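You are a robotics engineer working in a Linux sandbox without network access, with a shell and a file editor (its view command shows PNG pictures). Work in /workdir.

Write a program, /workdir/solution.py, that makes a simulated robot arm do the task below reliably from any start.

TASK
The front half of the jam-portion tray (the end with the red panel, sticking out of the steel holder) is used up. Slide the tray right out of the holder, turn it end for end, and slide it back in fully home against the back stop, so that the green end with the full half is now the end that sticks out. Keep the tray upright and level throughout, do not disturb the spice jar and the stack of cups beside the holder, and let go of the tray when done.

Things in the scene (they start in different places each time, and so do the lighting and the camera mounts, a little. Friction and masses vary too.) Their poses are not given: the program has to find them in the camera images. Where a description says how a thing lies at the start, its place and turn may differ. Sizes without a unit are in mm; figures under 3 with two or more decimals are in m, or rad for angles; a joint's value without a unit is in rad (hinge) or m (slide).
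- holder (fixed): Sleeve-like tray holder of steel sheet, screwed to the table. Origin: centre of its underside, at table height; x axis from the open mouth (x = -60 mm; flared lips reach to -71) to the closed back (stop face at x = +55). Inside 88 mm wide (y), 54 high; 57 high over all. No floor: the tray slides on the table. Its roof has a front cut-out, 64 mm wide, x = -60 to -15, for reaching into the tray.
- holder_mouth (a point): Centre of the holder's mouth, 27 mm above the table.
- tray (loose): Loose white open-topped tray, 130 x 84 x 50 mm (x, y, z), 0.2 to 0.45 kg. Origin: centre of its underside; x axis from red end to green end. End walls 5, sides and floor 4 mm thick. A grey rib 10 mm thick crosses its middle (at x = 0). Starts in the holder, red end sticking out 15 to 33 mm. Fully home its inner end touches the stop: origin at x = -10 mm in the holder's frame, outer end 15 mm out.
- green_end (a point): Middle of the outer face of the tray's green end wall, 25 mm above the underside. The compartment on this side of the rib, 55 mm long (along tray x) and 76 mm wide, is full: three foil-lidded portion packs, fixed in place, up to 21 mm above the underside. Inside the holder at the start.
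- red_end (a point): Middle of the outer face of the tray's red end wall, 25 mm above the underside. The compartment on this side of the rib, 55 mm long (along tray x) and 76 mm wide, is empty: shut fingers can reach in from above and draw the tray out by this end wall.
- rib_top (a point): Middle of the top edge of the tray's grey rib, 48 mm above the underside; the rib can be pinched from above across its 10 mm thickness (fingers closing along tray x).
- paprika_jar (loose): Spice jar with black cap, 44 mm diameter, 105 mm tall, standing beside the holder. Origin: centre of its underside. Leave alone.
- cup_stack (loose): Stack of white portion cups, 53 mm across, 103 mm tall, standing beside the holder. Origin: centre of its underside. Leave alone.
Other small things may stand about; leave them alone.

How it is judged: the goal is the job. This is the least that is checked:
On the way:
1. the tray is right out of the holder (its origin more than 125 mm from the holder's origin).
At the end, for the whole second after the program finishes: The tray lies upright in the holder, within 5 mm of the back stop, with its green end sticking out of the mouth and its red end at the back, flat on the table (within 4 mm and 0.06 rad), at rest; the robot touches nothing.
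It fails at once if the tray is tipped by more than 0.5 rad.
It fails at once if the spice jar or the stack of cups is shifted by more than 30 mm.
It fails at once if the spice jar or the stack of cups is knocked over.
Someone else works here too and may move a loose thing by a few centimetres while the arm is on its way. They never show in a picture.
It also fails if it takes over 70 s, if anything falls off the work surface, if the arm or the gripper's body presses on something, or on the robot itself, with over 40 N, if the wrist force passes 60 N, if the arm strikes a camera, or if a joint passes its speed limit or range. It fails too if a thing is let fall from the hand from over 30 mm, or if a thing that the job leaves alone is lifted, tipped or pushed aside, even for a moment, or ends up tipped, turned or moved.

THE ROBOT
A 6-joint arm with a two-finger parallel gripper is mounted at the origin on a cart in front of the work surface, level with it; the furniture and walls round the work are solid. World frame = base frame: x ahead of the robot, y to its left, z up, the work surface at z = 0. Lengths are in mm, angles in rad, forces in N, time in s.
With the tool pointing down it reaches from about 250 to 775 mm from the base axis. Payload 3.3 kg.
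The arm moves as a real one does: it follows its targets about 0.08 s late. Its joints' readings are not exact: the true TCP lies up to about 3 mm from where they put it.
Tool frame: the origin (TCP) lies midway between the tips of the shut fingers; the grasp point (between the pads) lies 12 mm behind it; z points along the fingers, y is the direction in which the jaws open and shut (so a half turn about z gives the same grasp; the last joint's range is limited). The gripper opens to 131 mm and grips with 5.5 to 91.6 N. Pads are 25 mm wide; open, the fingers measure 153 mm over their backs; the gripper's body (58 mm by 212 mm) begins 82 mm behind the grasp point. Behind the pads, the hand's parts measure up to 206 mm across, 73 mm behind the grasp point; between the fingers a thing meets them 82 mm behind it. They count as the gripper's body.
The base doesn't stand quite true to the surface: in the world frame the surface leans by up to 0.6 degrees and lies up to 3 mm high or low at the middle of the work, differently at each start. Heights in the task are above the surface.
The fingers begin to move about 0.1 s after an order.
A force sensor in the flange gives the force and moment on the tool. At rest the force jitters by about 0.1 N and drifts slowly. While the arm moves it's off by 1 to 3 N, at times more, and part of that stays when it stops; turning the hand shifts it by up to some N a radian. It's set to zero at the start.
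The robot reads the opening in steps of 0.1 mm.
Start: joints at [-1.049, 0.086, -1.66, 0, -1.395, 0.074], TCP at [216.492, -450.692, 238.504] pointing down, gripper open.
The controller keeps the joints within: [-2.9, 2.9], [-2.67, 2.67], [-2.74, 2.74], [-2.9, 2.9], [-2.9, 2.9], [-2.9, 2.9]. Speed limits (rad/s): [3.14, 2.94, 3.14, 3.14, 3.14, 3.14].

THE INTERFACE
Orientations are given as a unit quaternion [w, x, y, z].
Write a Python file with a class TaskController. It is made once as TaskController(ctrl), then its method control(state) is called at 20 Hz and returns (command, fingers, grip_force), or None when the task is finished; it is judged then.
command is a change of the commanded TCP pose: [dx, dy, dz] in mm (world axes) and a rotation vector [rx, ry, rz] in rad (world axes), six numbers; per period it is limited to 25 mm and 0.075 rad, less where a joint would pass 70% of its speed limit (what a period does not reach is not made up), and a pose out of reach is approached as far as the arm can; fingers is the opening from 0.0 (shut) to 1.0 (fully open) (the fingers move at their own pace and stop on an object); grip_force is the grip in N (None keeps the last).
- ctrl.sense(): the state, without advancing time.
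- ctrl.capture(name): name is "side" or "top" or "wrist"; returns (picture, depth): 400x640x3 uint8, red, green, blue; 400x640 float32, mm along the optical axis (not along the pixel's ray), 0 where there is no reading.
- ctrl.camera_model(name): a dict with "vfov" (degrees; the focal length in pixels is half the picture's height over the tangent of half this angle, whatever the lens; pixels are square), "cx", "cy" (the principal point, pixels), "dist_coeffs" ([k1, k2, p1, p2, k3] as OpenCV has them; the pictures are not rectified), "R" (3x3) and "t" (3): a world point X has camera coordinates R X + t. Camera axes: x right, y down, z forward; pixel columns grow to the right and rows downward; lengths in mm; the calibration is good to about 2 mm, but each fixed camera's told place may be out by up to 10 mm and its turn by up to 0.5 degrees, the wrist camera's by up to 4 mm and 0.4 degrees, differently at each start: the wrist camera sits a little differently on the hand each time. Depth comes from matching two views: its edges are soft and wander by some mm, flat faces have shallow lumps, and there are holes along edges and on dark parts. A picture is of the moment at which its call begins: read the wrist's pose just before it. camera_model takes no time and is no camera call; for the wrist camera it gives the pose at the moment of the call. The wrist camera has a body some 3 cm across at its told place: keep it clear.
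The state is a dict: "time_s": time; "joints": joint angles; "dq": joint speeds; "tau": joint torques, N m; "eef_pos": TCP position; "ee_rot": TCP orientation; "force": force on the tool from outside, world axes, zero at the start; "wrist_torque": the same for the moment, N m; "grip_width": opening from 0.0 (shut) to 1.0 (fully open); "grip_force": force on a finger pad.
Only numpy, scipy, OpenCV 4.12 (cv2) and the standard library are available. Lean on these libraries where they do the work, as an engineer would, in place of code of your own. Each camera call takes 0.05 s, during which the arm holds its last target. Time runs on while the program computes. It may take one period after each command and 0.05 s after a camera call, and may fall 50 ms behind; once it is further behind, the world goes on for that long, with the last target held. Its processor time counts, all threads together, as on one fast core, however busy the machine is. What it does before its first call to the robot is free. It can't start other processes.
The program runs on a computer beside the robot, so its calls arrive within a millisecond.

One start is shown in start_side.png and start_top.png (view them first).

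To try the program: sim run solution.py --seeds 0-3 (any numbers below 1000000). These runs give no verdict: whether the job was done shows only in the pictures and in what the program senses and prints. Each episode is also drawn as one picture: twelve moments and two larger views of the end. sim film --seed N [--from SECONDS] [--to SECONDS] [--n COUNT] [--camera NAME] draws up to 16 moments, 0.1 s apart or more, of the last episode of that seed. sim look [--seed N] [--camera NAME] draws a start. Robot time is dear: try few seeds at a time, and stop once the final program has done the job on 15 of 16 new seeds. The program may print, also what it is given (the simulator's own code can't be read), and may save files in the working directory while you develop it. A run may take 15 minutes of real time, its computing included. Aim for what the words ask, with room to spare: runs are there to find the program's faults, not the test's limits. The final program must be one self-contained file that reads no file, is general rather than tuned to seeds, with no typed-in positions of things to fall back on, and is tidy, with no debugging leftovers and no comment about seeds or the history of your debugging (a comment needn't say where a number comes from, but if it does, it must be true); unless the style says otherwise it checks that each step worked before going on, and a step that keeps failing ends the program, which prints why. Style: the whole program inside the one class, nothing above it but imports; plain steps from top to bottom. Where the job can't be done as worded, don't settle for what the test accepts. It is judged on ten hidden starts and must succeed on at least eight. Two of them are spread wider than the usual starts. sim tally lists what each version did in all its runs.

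View /workdir/start_side.png

View /workdir/start_top.png

```bash
cd /workdir; ls -la; sim --help; sim run --help; sim look --help; sim film --help; nproc; python3 -c "import matplotlib; print(matplotlib.__version__)"
```

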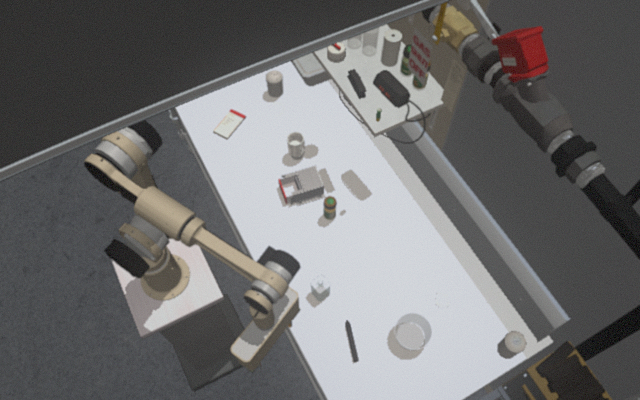

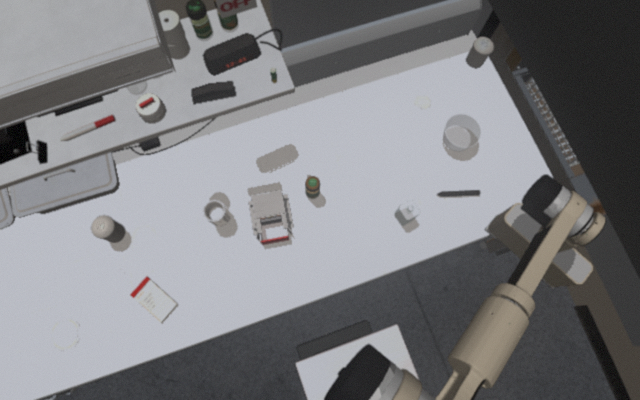

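```text
total 824
drwxr-xr-x  3 agent agent   4096 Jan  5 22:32 .
drwxr-xr-x 23 root  root    4096 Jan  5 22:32 ..
drwxr-xr-x  2 agent agent   4096 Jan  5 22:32 pics
-rw-r--r--  1 agent agent 441984 Jan  1  1970 start_side.png
-rw-r--r--  1 agent agent 387302 Jan  1  1970 start_top.png
usage: sim [-h] {run,look,film,tally} ...

positional arguments:
  {run,look,film,tally}

options:
  -h, --help            show this help message and exit
usage: sim run [-h] [--seeds SEEDS] [--film] program

positional arguments:
  program

options:
  -h, --help     show this help message and exit
  --seeds SEEDS
  --film
usage: sim look [-h] [--seed SEED] [--camera CAMERA]

options:
  -h, --help       show this help message and exit
  --seed SEED
  --camera CAMERA
usage: sim film [-h] [--seed SEED] [--from START] [--to STOP] [--n N]
                [--camera CAMERA]

options:
  -h, --help       show this help message and exit
  --seed SEED
  --from START
  --to STOP
  --n N
  --camera CAMERA
4
Traceback (most recent call last):
  File "<string>", line 1, in <module>
    import matplotlib; print(matplotlib.__version__)
    ^^^^^^^^^^^^^^^^^
ModuleNotFoundError: No module named 'matplotlib'
```

```bash
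cd /workdir; for s in 1 2 3 4 5 6; do sim look --seed $s --camera top; done; sim look --seed 1 --camera wrist
mkdir -p d; cat > probe.py <<'E'
import numpy as np, pickle, time
class TaskController:
    def __init__(s,c): s.c=c
    def control(s,st):
        o={'st':st}
        for n in ('top','side','wrist'):
            o[n]=(s.c.camera_model(n),)+tuple(s.c.capture(n))
            m=o[n][0]; print(n,m,-np.array(m['R']).T@np.array(m['t']))
        print(st)
        pickle.dump(o,open('/workdir/d/p0.pkl','wb'))
        return None
E
sim run probe.py --seeds 0; ls pics d
```

```text
picture: /workdir/pics/look_1.png
picture: /workdir/pics/look_2.png
picture: /workdir/pics/look_3.png
picture: /workdir/pics/look_4.png
picture: /workdir/pics/look_5.png
picture: /workdir/pics/look_6.png
picture: /workdir/pics/look_7.png
seed 0: ran (1.45 s)
  peaks (forces smoothed over 0.04 s; joint_speed as a share of its limit): {'wrist_N': 0.02, 'joint_speed': 0.0}
  printed:
    top {'vfov': 48.18190706893397, 'cx': 314.5087744647481, 'cy': 195.3368353931197, 'dist_coeffs': array([-0.07330521,  0.        ,  0.        ,  0.        ,  0.        ]), 'R': array([[-0.38745996, -0.92188179, -0.0029575 ],
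           [-0.88873994,  0.37437936, -0.26454   ],
           [ 0.24498184, -0.09987021, -0.96437018]]), 't': array([ 201.96854774,  552.53485229, 1229.2726707 ])} [ 268.16503541  102.10119596 1332.23879833]
    side {'vfov': 41.121549021845, 'cx': 322.67468066218004, 'cy': 206.14504408893657, 'dist_coeffs': array([-0.11615353,  0.        ,  0.        ,  0.        ,  0.        ]), 'R': array([[ 0.86874677, -0.49484845, -0.02010115],
           [-0.43964517, -0.75187508, -0.49132066],
           [ 0.22801571,  0.43567061, -0.87074678]]), 't': array([-512.81169904,  237.97341126, 1824.44100252])} [ 134.1261569  -869.69311951 1695.23927713]
    wrist {'vfov': 53.28388744453536, 'cx': 308.91923400522364, 'cy': 196.701163826101, 'dist_coeffs': array([-0.02024242,  0.        ,  0.        ,  0.        ,  0.        ]), 'R': array([[-9.01274564e-01, -4.33247862e-01,  6.70551214e-04],
           [-4.19035160e-01,  8.72099336e-01,  2.52690091e-01],
           [-1.10062229e-01,  2.27462167e-01, -9.67547037e-01]]), 't': array([-19.60794526, 450.08055037, 553.08781344])} [ 231.80151078 -526.81660246  421.42072764]
    {'time_s': 0.0, 'joints': array([-1.04901059e+00,  8.64872871e-02, -1.66076643e+00,  1.19103777e-04,
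           -1.39520312e+00,  7.39679316e-02]), 'dq': array([ 0.00135   , -0.00081159, -0.00272783, -0.0014064 , -0.00267726,
           -0.00038195]), 'tau': array([-7.20232326e-02, -2.83969251e+01,  2.30865757e+01, -9.91299927e-01,
            1.96600067e-02,  2.83037687e-03]), 'eef_pos': array([ 216.41345895, -450.4845476 ,  238.088497  ]), 'ee_rot': array([-2.54208746e-04,  8.46457464e-01, -5.32456169e-01, -3.54286202e-04]), 'force': array([0., 0., 0.]), 'wrist_torque': array([-6.27189659e-05, -8.82475888e-04,  5.33818842e-04]), 'grip_force': 0.0, 'grip_width': 0.9998932764140877}
1 run
d:
p0.pkl

pics:
look_1.png
look_2.png
look_3.png
look_4.png
look_5.png
look_6.png
look_7.png
```

```bash
cd /workdir; python3 -c "
import cv2,numpy as np
I=[cv2.imread(f'pics/look_{i}.png') for i in range(1,8)]
print(I[0].shape)
I.append(I[-1]*0)
cv2.imwrite('d/m.png',np.vstack([np.hstack(I[i:i+2]) for i in (0,2,4,6)]))"
```

View /workdir/d/m.png

```text
(400, 640, 3)
```

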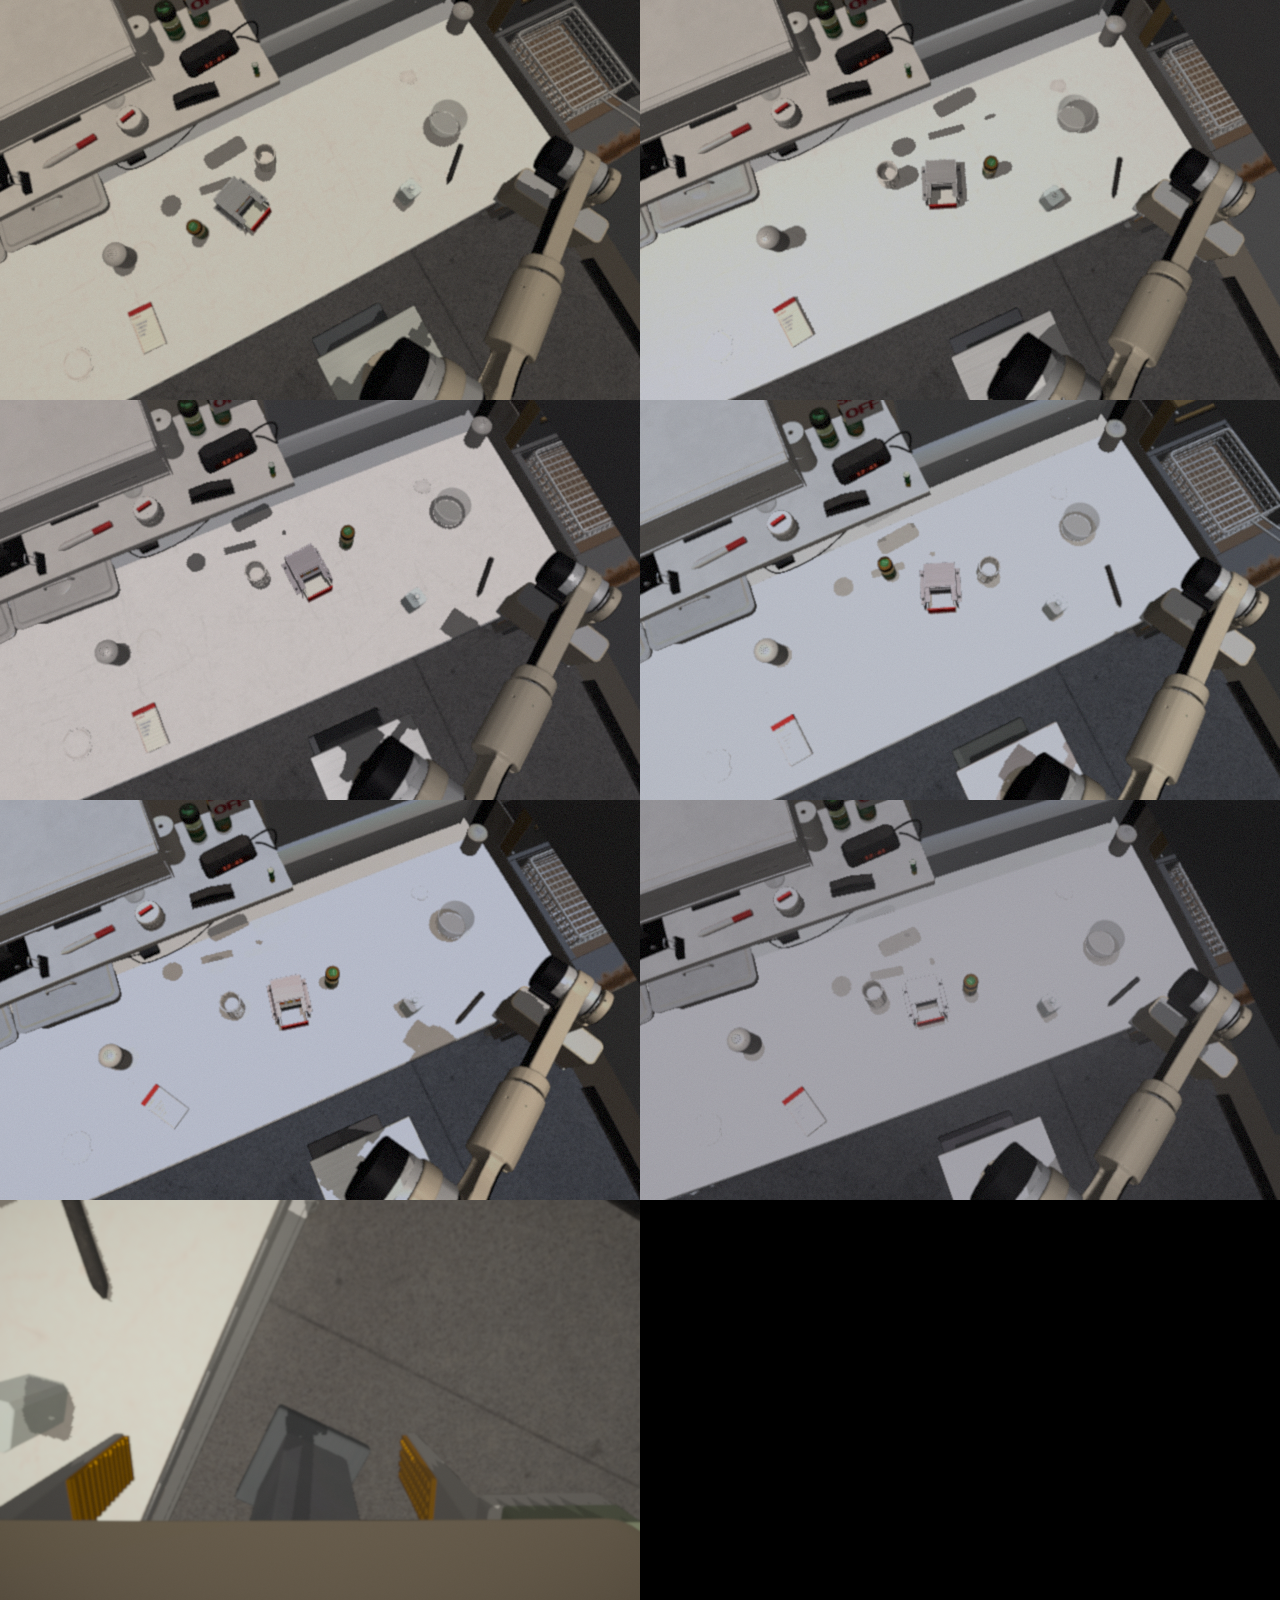

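```bash
cd /workdir; cat > u.py <<'E'
import numpy as np, cv2, pickle
from scipy.spatial.transform import Rotation as Rot
def cloud(m,dep):
    f=200/np.tan(np.radians(m['vfov'])/2)
    K=np.array([[f,0,m['cx']],[0,f,m['cy']],[0,0,1]])
    uv=np.stack(np.meshgrid(np.arange(640.),np.arange(400.)),-1).reshape(-1,1,2)
    n=cv2.undistortPoints(uv,K,m['dist_coeffs']).reshape(400,640,2)
    P=np.dstack([n,np.ones((400,640))])*dep[...,None]
    return (P-m['t'])@m['R']
def ortho(P,rgb,ok,x0,x1,y0,y1,res,zm):
    p=P[ok];c=rgb[ok];o=np.argsort(p[:,2]);p=p[o];c=c[o]
    i=((x1-p[:,0])/res).astype(int);j=((y1-p[:,1])/res).astype(int)
    H,W=int((x1-x0)/res),int((y1-y0)/res)
    k=(i>=0)&(i<H)&(j>=0)&(j<W)
    h=np.full((H,W),np.nan);h[i[k],j[k]]=p[k,2]
    im=np.zeros((H,W,3),np.uint8);im[i[k],j[k]]=c[k][:,::-1]
    return h,im,col(h,zm)
def col(h,zm):
    a=cv2.applyColorMap(np.clip((np.nan_to_num(h)+10)/(zm+10)*255,0,255).astype(np.uint8),cv2.COLORMAP_TURBO);a[np.isnan(h)]=0;return a
E
python3 -c "
from u import *
o=pickle.load(open('d/p0.pkl','rb'))
r=[]
for n in ('top','side'):
    m,rgb,d=o[n];P=cloud(m,d)
    h,im,hc=ortho(P,rgb,d>0,-100,1100,-800,800,5,500)
    r.append(np.hstack([im,hc]))
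    if n=='top':
        for u,v in [(272,240),(270,205),(312,185),(215,210),(290,88),(150,130),(20,175),(300,300),(408,210),(103,228),(230,55),(100,50),(140,287)]: print((u,v),P[v,u].round(),rgb[v,u])
cv2.imwrite('d/m.png',cv2.resize(np.vstack(r),None,fx=2,fy=2,interpolation=0))
st=o['st'];m=o['wrist'][0];R=Rot.from_quat(np.roll(st['ee_rot'],-1)).as_matrix();print(R,R.T@(-m['R'].T@m['t']-st['eef_pos']),R.T@m['R'].T)
P=cloud(m,o['wrist'][2]);T=(P-st['eef_pos'])@R
for u,v in [(125,245),(100,280),(40,310),(410,250),(420,290),(460,305),(550,310),(320,330),(320,390)]: print(u,v,T[v,u].round(),o['wrist'][2][v,u])
"
```

View /workdir/d/m.png

```text
(272, 240) [526. 136.  11.] [192 186 181]
(270, 205) [629. 102.   7.] [194 189 184]
(312, 185) [639. -41.   5.] [193 187 182]
(215, 210) [679. 263.  10.] [195 188 183]
(290, 88) [772. -44. 388.] [83 79 76]
(150, 130) [786. 289. 412.] [168 159 154]
(20, 175) [801. 596. 413.] [171 164 156]
(300, 300) [331. 125.   9.] [192 186 180]
(408, 210) [ 449. -275.   24.] [119 121 118]
(103, 228) [760. 602.  11.] [190 184 178]
(230, 55) [875.  59. 444.] [14 19 18]
(100, 50) [761. 256. 744.] [168 161 155]
(140, 287) [545. 547.  11.] [189 182 177]
[[ 4.32980606e-01 -9.01403176e-01 -3.29066369e-04]
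 [-9.01402816e-01 -4.32980728e-01  8.07637528e-04]
 [-8.70486430e-04 -5.30700343e-05 -9.99999620e-01]] [  75.309069     19.16974043 -183.39887325] [[ 2.95852204e-04 -9.67766859e-01 -2.51847612e-01]
 [ 9.99999694e-01  1.04008671e-04  7.75055864e-04]
 [-7.23879043e-04 -2.51847765e-01  9.67766593e-01]]
125 245 [  8. -65. -13.] 181.56145
100 280 [  3. -64. -38.] 158.32996
40 310 [  9. -66. -72.] 124.83631
410 250 [ 3. 67. -7.] 189.36572
420 290 [ -8.  68. -26.] 173.10555
460 305 [  6.  71. -62.] 134.78307
550 310 [ 21.  82. -91.] 103.2998
320 330 [  24.   22. -105.] 89.042244
320 390 [  25.   21. -124.] 69.82143
```

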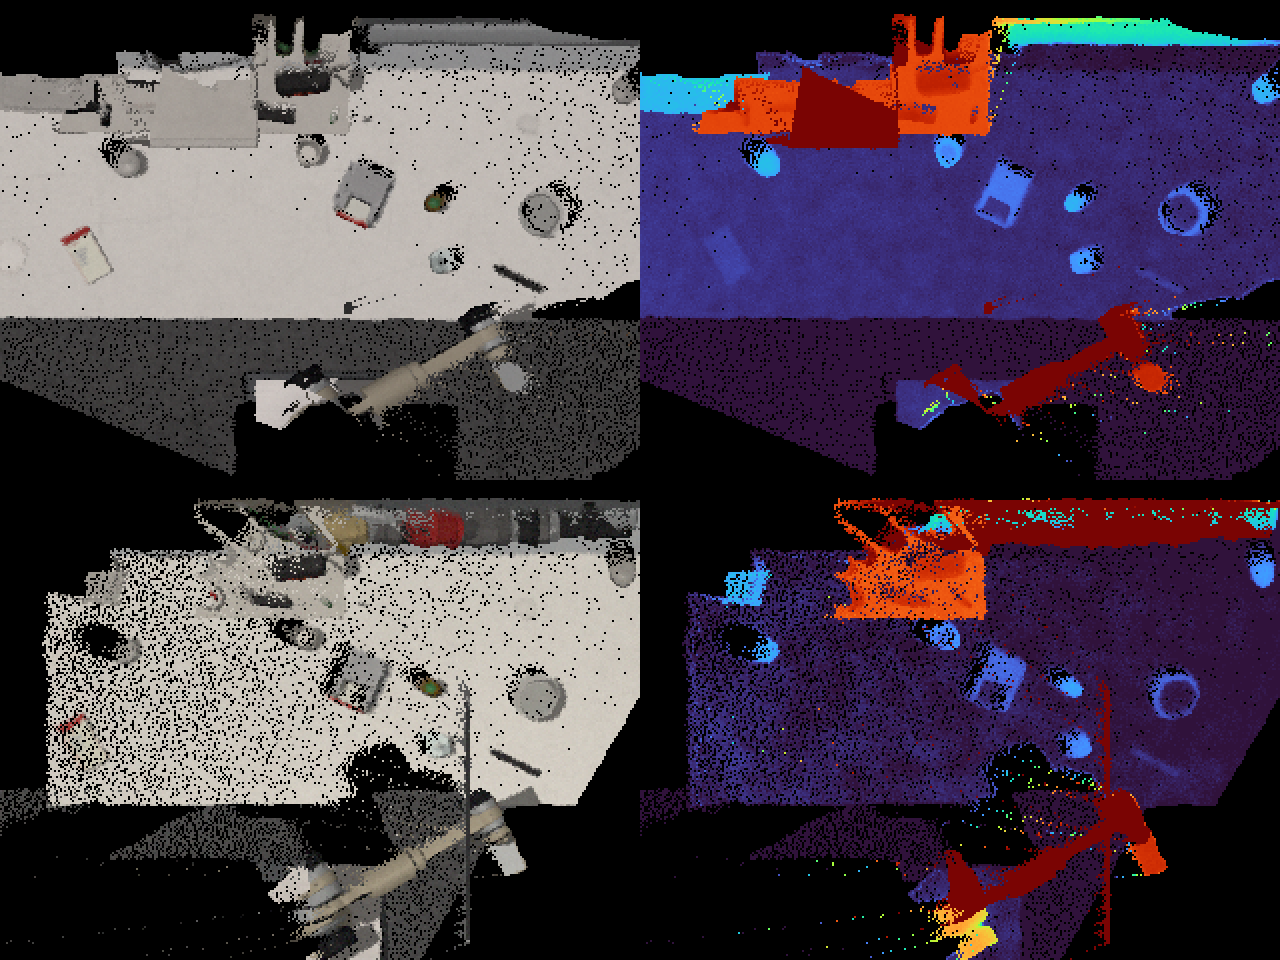

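```bash
cd /workdir; cat > probe.py <<'E'
import numpy as np, pickle, cv2
from scipy.spatial.transform import Rotation
class TaskController:
    def __init__(s,c):
        s.ctrl=c; s.g=s.run(); s.f=1.0; s.log=[]
    def control(s,st):
        s.st=st; c=next(s.g,None)
        return None if c is None else (c,s.f,30)
    def cloud(s,n):
        st=s.ctrl.sense();m=s.ctrl.camera_model(n);rgb,dep=s.ctrl.capture(n)
        s.log.append((n,st,m,rgb,dep))
        f=200/np.tan(np.radians(m['vfov'])/2)
        K=np.array([[f,0,m['cx']],[0,f,m['cy']],[0,0,1]])
        uv=np.stack(np.meshgrid(np.arange(640.),np.arange(400.)),-1).reshape(-1,1,2)
        n=cv2.undistortPoints(uv,K,m['dist_coeffs']).reshape(400,640,2)
        P=np.dstack([n,np.ones((400,640))])*np.where(dep>0,dep,np.nan)[...,None]
        return rgb,(P-m['t'])@m['R']
    def move(s,p,yaw):
        R0=Rotation.from_quat(np.roll(s.st['ee_rot'],-1));x=R0.as_matrix()[:,0];y0=np.arctan2(x[1],x[0])
        d=np.r_[p-s.st['eef_pos'],0,0,yaw-y0]
        n=int(max(np.linalg.norm(d[:3])/18,abs(d[5])/.065,4)*1.57)+1
        for w in np.diff((1-np.cos(np.linspace(0,np.pi,n+1)))/2): yield d*w
        for _ in range(8): yield np.zeros(6)
        print(s.st['time_s'],(s.st['eef_pos']-p).round(2),s.st['joints'].round(2),s.st['force'].round(1))
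    def run(s):
        rgb,P=s.cloud('top')
        ok=(P[...,0]>330)&(P[...,0]<850)&(abs(P[...,1])<450)
        q=P[ok&(abs(P[...,2])<25)][::7]
        for t in (10,5,3):
            c=np.linalg.lstsq(np.c_[q[:,:2],np.ones(len(q))],q[:,2],rcond=None)[0]
            q=q[abs(q[:,2]-q[:,:2]@c[:2]-c[2])<t]
        h=P[...,2]-P[...,:2]@c[:2]-c[2]
        r=rgb.astype(float);red=(r[...,0]>1.7*r[...,1])&(r[...,0]>1.7*r[...,2])&(r[...,0]>50)
        n,L=cv2.connectedComponents((ok&(h>35)&(h<75)).astype(np.uint8))
        best=None
        for i in range(1,n):
            k=L==i
            if k.sum()<300: continue
            rr=red&(cv2.dilate(k.astype(np.uint8),np.ones((5,5)))>0)&ok
            rect=cv2.minAreaRect(P[k][:,:2].astype(np.float32));print(k.sum(),rr.sum(),rect)
            if best is None or rr.sum()>best[0]: best=(rr.sum(),rect,P[rr][:,:2].mean(0) if rr.any() else 0)
        _,(c,_,a),rp=best
        c=np.array(c);A=np.radians(a)+np.arange(4)*np.pi/2;U=np.c_[np.cos(A),np.sin(A)];u=U[np.argmax(U@(c-rp))];yaw=np.arctan2(u[1],u[0]);v=np.array([-u[1],u[0]])
        print(c,yaw)
        for sg in (-1,1):
            s.f=1.0
            yield from s.move(np.r_[c-20*u-sg*45*v,170],yaw+sg*np.pi/2)
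            s.cloud('wrist')
        s.f=.25
        yield from s.move(np.r_[c-70*u,85],yaw+np.pi/2)
        for _ in range(10): yield np.zeros(6)
        s.cloud('wrist');s.cloud('wrist');s.cloud('top')
        pickle.dump((c,yaw,s.log),open('/workdir/d/w_%d_%d.pkl'%(c[0],c[1]),'wb'))
E
sim run probe.py --seeds 0-1;sim run probe.py --seeds 6; python3 -c "
from u import *
import glob
r=[]
for f in sorted(glob.glob('d/w_*')):
    c,yaw,L=pickle.load(open(f,'rb'))
    r.append(np.hstack([l[3][...,::-1] for l in L[1:4]]))
    if len(r)<3:r.append(np.hstack([col(np.where(l[4]>0,cloud(l[2],l[4])[...,2],np.nan),70) for l in L[1:4]]))
cv2.imwrite('d/m.png',np.vstack(r))"
```

View /workdir/d/m.png

```text
seed 0: ran (10.05 s)
  peaks (forces smoothed over 0.04 s; joint_speed as a share of its limit): {'wrist_N': 2.82, 'joint_speed': 0.43}
  printed:
    912 11 ((612.7069091796875, -110.83049011230469), (97.88114166259766, 141.21139526367188), 62.869266510009766)
    [ 612.70690918 -110.83049011] -0.47352062788142235
    2.9 [-0.1  -0.32  0.82] [-0.04  0.42 -1.4   0.   -1.32  2.  ] [ 3.5 -2.8 -0.1]
    7.15 [ 0.15  0.22 -0.4 ] [-0.18  0.36 -1.49  0.   -1.3  -1.28] [-5.5 -6.3 -0.3]
    8.1 [-0.57 -1.02  0.23] [-0.08  0.35 -1.69  0.   -1.1  -1.17] [-4.8 -6.4  0.3]
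seed 1: ran (10.95 s)
  peaks (forces smoothed over 0.04 s; joint_speed as a share of its limit): {'wrist_N': 3.0, 'joint_speed': 0.43}
  printed:
    1076 0 ((648.2251586914062, 163.39129638671875), (138.9401092529297, 99.24056243896484), 23.06131935119629)
    [648.22515869 163.39129639] 0.4024959525322578
    3.8 [-0.17 -0.11  0.56] [ 0.37  0.48 -1.32  0.   -1.34  1.54] [ 0.2  0.3 -0.2]
    8.05 [ 0.23 -0.01 -0.16] [ 0.23  0.52 -1.26  0.   -1.36 -1.74] [-3.4  5.6  0.2]
    9.0 [-0.41 -1.11 -0.77] [ 0.29  0.45 -1.56  0.   -1.14 -1.68] [-3.7  5.1 -0.1]
seed 0 drawn, picture: /workdir/pics/film_3_0.png
seed 1 drawn, picture: /workdir/pics/film_3_1.png
2 run
seed 6: ran (10.45 s)
  peaks (forces smoothed over 0.04 s; joint_speed as a share of its limit): {'wrist_N': 2.91, 'joint_speed': 0.43}
  printed:
    940 1 ((596.0444946289062, 35.431480407714844), (97.67605590820312, 133.1359405517578), 84.36634063720703)
    [596.04449463  35.43148041] -0.09832590481654283
    3.3 [-0.17 -0.2   0.46] [ 0.2   0.34 -1.51  0.   -1.29  1.87] [ 1.2 -1.2  0.1]
    7.55 [ 0.22  0.07 -0.02] [ 0.05  0.31 -1.55  0.   -1.28 -1.42] [-3.3 -4.2  0.1]
    8.5 [-0.17 -0.96  0.39] [ 0.15  0.28 -1.78  0.   -1.08 -1.32] [-3.7 -4.  -0. ]
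seed 6 drawn, picture: /workdir/pics/film_4_6.png
1 run
```

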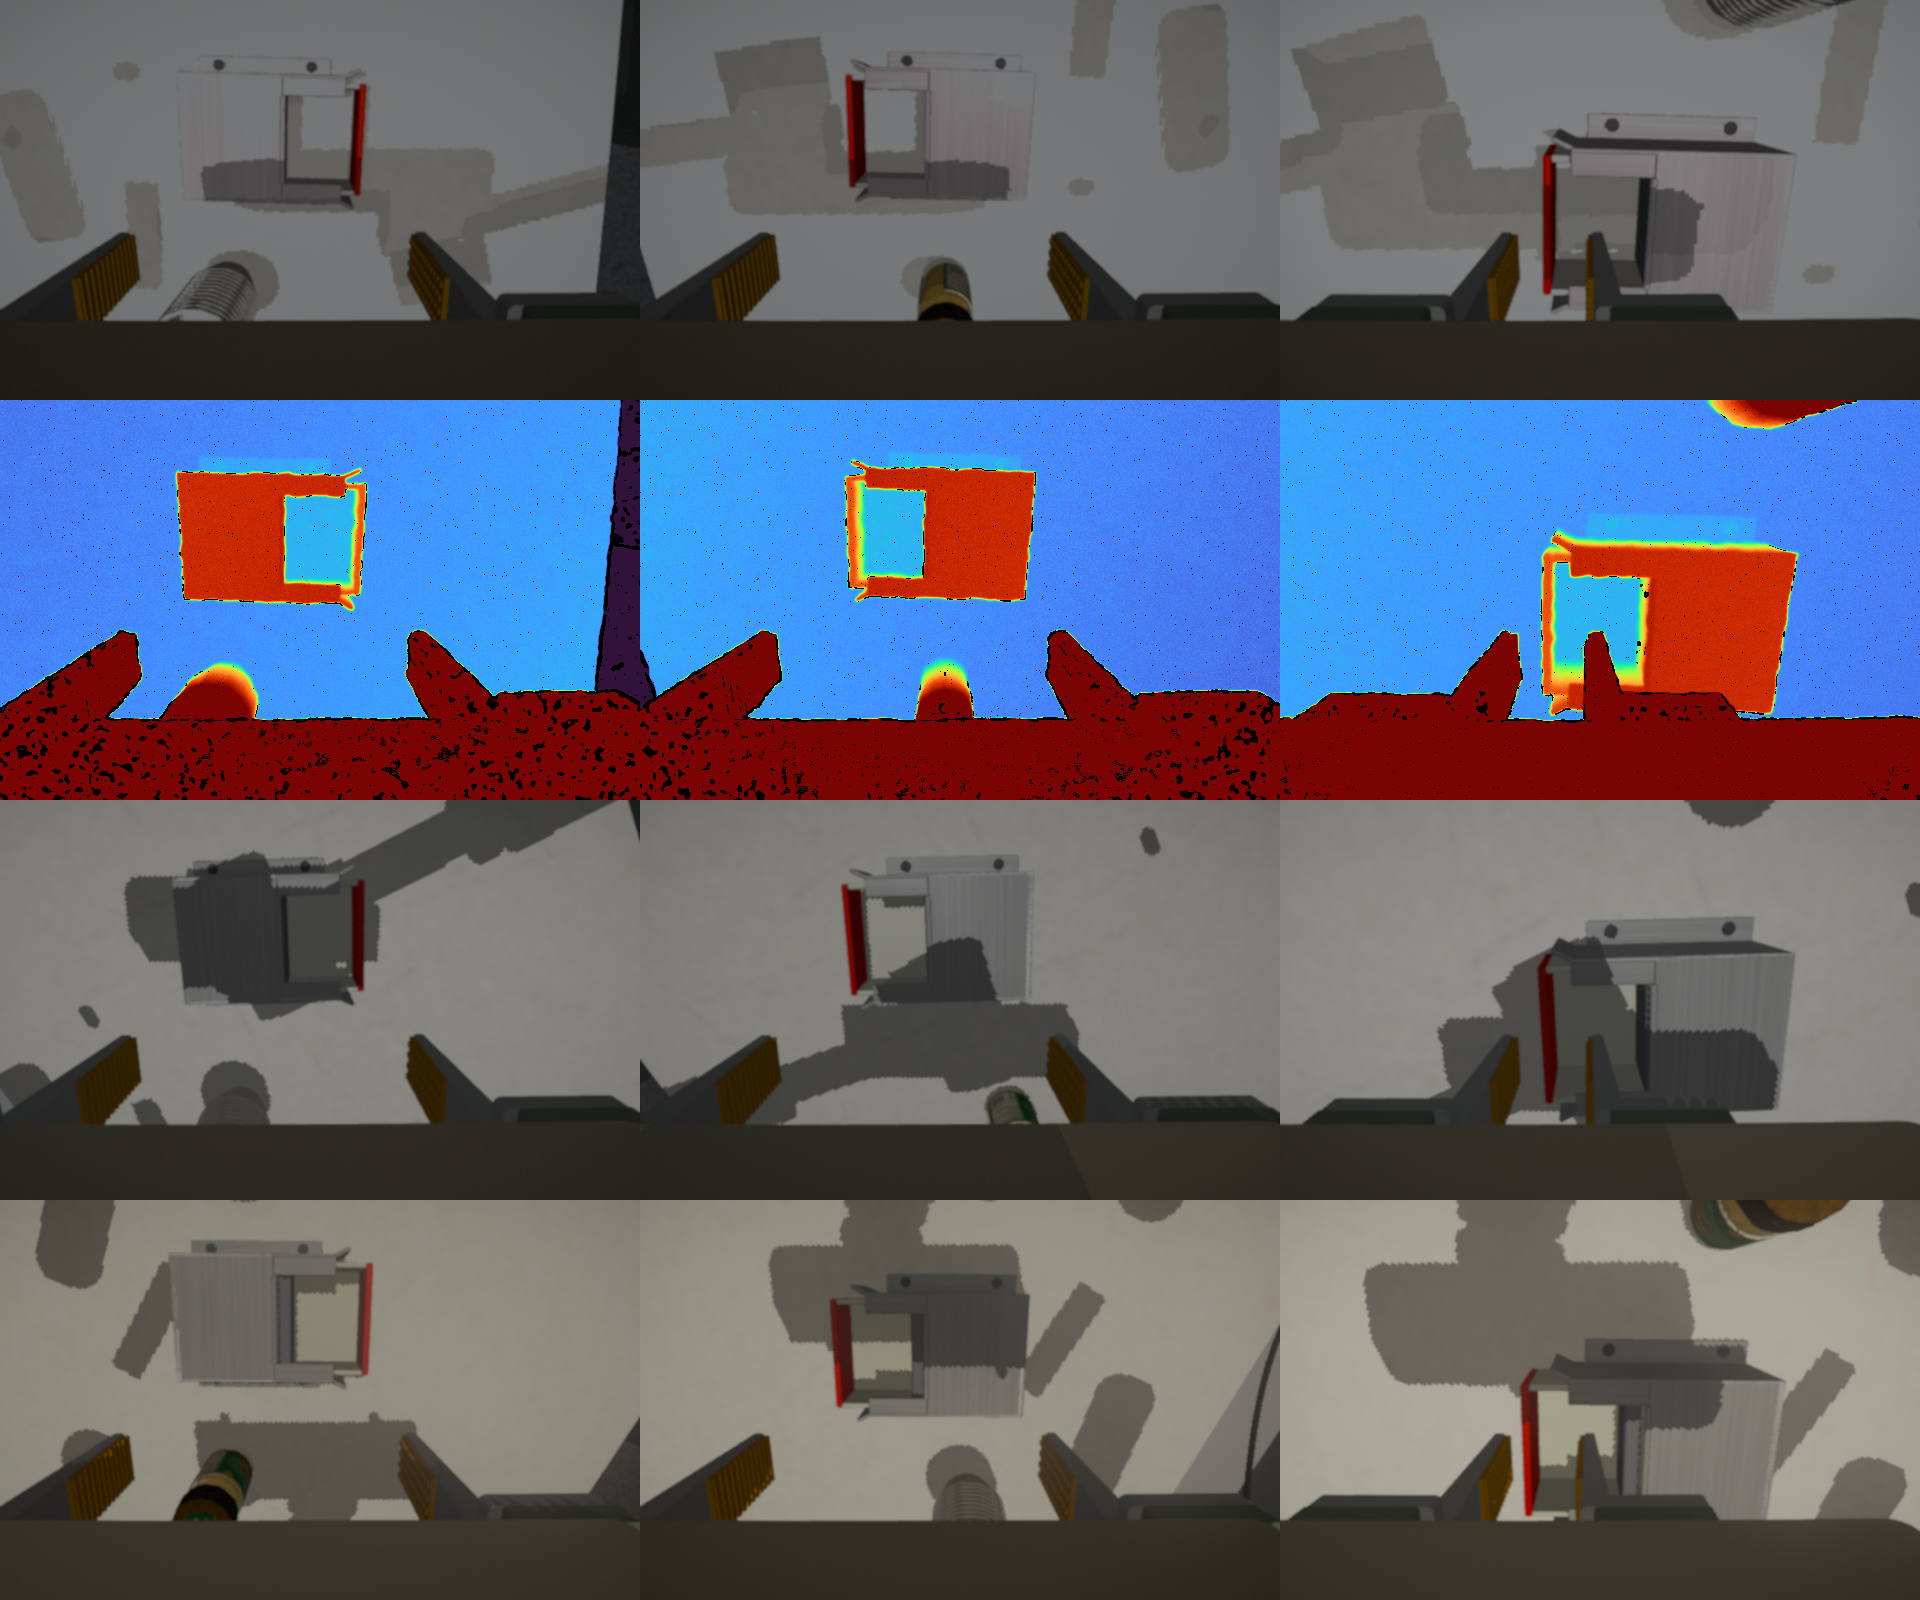

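```bash
cd /workdir; cat > t.py <<'E'
from u import *
import glob,time
from scipy.optimize import least_squares
from scipy.special import expit
def plane(P):
    q=P[(abs(P[...,2])<25)&(P[...,0]>320)][::7]
    c=np.r_[0,0,np.median(q[:,2])]
    for t in (10,4,2,1.5):
        k=abs(q[:,2]-q[:,:2]@c[:2]-c[2])<t
        c=np.linalg.lstsq(np.c_[q[k,:2],np.ones(k.sum())],q[k,2],rcond=None)[0]
    return c
def box(p,x0,x1,w): return np.maximum(np.maximum(x0-p[:,0],p[:,0]-x1),abs(p[:,1])-w)
def loc(p,a):
    c,s=np.cos(a[2]),np.sin(a[2]);return (p-a[:2])@np.array([[c,-s],[s,c]])
rows=[]
for f in sorted(glob.glob('d/w_*')):
    c,yaw,L=pickle.load(open(f,'rb'));row=[]
    for n,st,m,rgb,d in L[1:5]:
        P=cloud(m,np.where(d>0,d,np.nan));pl=plane(P);h=P[...,2]-P[...,:2]@pl[:2]-pl[2]
        e=-m['R'].T@m['t'];he=e[2]-e[:2]@pl[:2]-pl[2]
        Q=(e+(P-e)*((he-57)/(he-h))[...,None])[...,:2]
        a=np.r_[c+10*np.array([np.cos(yaw),np.sin(yaw)]),yaw]
        k=(h<62)&(np.linalg.norm(Q-c,axis=-1)<110);q=Q[k];lab=h[k]>53
        def res(a,s):
            p=loc(q,a);return expit(-np.maximum(box(p,-60,a[3],a[4]),-box(p,-99,-15,32))/s+a[5])-lab
        a=np.r_[a,58,47,0]
        for s in(2,.7):a=least_squares(res,a,args=(s,),x_scale=[1,1,.02,1,1,1]).x
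        print(a.round(3),pl.round(4),round(pl[:2]@c+pl[2],2),np.median(h[k][lab]).round(2))
        PP=np.dstack([loc(P[...,:2],a),h]);H,im,hc=ortho(PP,rgb,h<65,-105,75,-70,70,.8,60)
        row.append(hc)
    row.append(im)
    n,st,m,rgb,d=L[0];P=cloud(m,d);v,u=np.unravel_index(np.argmin(np.linalg.norm(P[...,:2]-c,axis=-1)),d.shape)
    cr=rgb[v-45:v+45,u-35:u+35];r=cr.astype(int);rd=r[...,0]-r[...,1:].max(-1);print('red',[(rd>t).sum() for t in (15,25,35,50)],cr[rd>35].mean(0))
    row.append(cv2.resize(cr[...,::-1],hc.shape[1::-1]));row.append(cv2.resize(col(np.where(d>0,P[...,2],np.nan),70)[v-45:v+45,u-35:u+35],hc.shape[1::-1],interpolation=0))
    rows.append(np.hstack(row))
cv2.imwrite('d/m.png',cv2.resize(np.vstack(rows),None,fx=1.5,fy=1.5))
E
python3 t.py
```

View /workdir/d/m.png

```text
[ 5.90247e+02  3.83450e+01 -1.21000e-01  6.08970e+01  4.65600e+01
 -1.10400e+00] [-8.2000e-03  7.9000e-03  8.9887e+00] 4.37 57.27
[ 5.92761e+02  3.62220e+01 -1.28000e-01  6.17640e+01  4.66170e+01
 -1.02500e+00] [-1.12000e-02  3.80000e-03  1.12332e+01] 4.67 57.28
[ 5.92761e+02  3.58390e+01 -1.28000e-01  6.09670e+01  4.68670e+01
 -1.29000e-01] [-1.15000e-02  3.00000e-03  1.10992e+01] 4.34 57.3
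[ 5.92553e+02  3.59290e+01 -1.28000e-01  6.14010e+01  4.69290e+01
 -3.03000e-01] [-1.15000e-02  2.80000e-03  1.11238e+01] 4.35 57.31
red [np.int64(124), np.int64(80), np.int64(64), np.int64(40)] [124.953125  69.328125  70.890625]
[ 6.10032e+02 -1.05845e+02 -4.40000e-01  6.21400e+01  4.69220e+01
 -1.23300e+00] [0.0031 0.0092 1.6887] 2.57 57.29
[ 6.09737e+02 -1.11806e+02 -4.51000e-01  6.21440e+01  4.66890e+01
 -1.01500e+00] [-6.6000e-03  1.0800e-02  7.9165e+00] 2.69 57.28
[ 6.10004e+02 -1.12507e+02 -4.49000e-01  6.11000e+01  4.69160e+01
 -5.00000e-02] [-7.1000e-03  1.0200e-02  7.6747e+00] 2.21 57.35
[ 6.09652e+02 -1.12332e+02 -4.49000e-01  6.17010e+01  4.71810e+01
 -4.69000e-01] [-7.1000e-03  1.0300e-02  7.6728e+00] 2.21 57.34
red [np.int64(185), np.int64(145), np.int64(134), np.int64(99)] [109.42537313  43.67164179  41.24626866]
[ 6.52611e+02  1.52860e+02  3.98000e-01  6.08930e+01  4.62550e+01
 -7.36000e-01] [-1.1900e-02  5.2000e-03  5.9216e+00] -0.91 57.27
[ 6.50017e+02  1.46862e+02  3.93000e-01  6.15300e+01  4.62980e+01
 -6.15000e-01] [-1.1400e-02  1.1000e-03  6.7045e+00] -0.48 57.28
[ 6.50160e+02  1.45909e+02  3.85000e-01  6.14030e+01  4.81090e+01
 -6.70000e-01] [-1.1400e-02  5.0000e-04  6.4845e+00] -0.85 57.29
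[ 6.50310e+02  1.46433e+02  3.88000e-01  6.09820e+01  4.74720e+01
 -3.50000e-01] [-1.1500e-02  6.0000e-04  6.4732e+00] -0.85 57.3
red [np.int64(177), np.int64(145), np.int64(125), np.int64(95)] [110.488  42.664  37.968]
```

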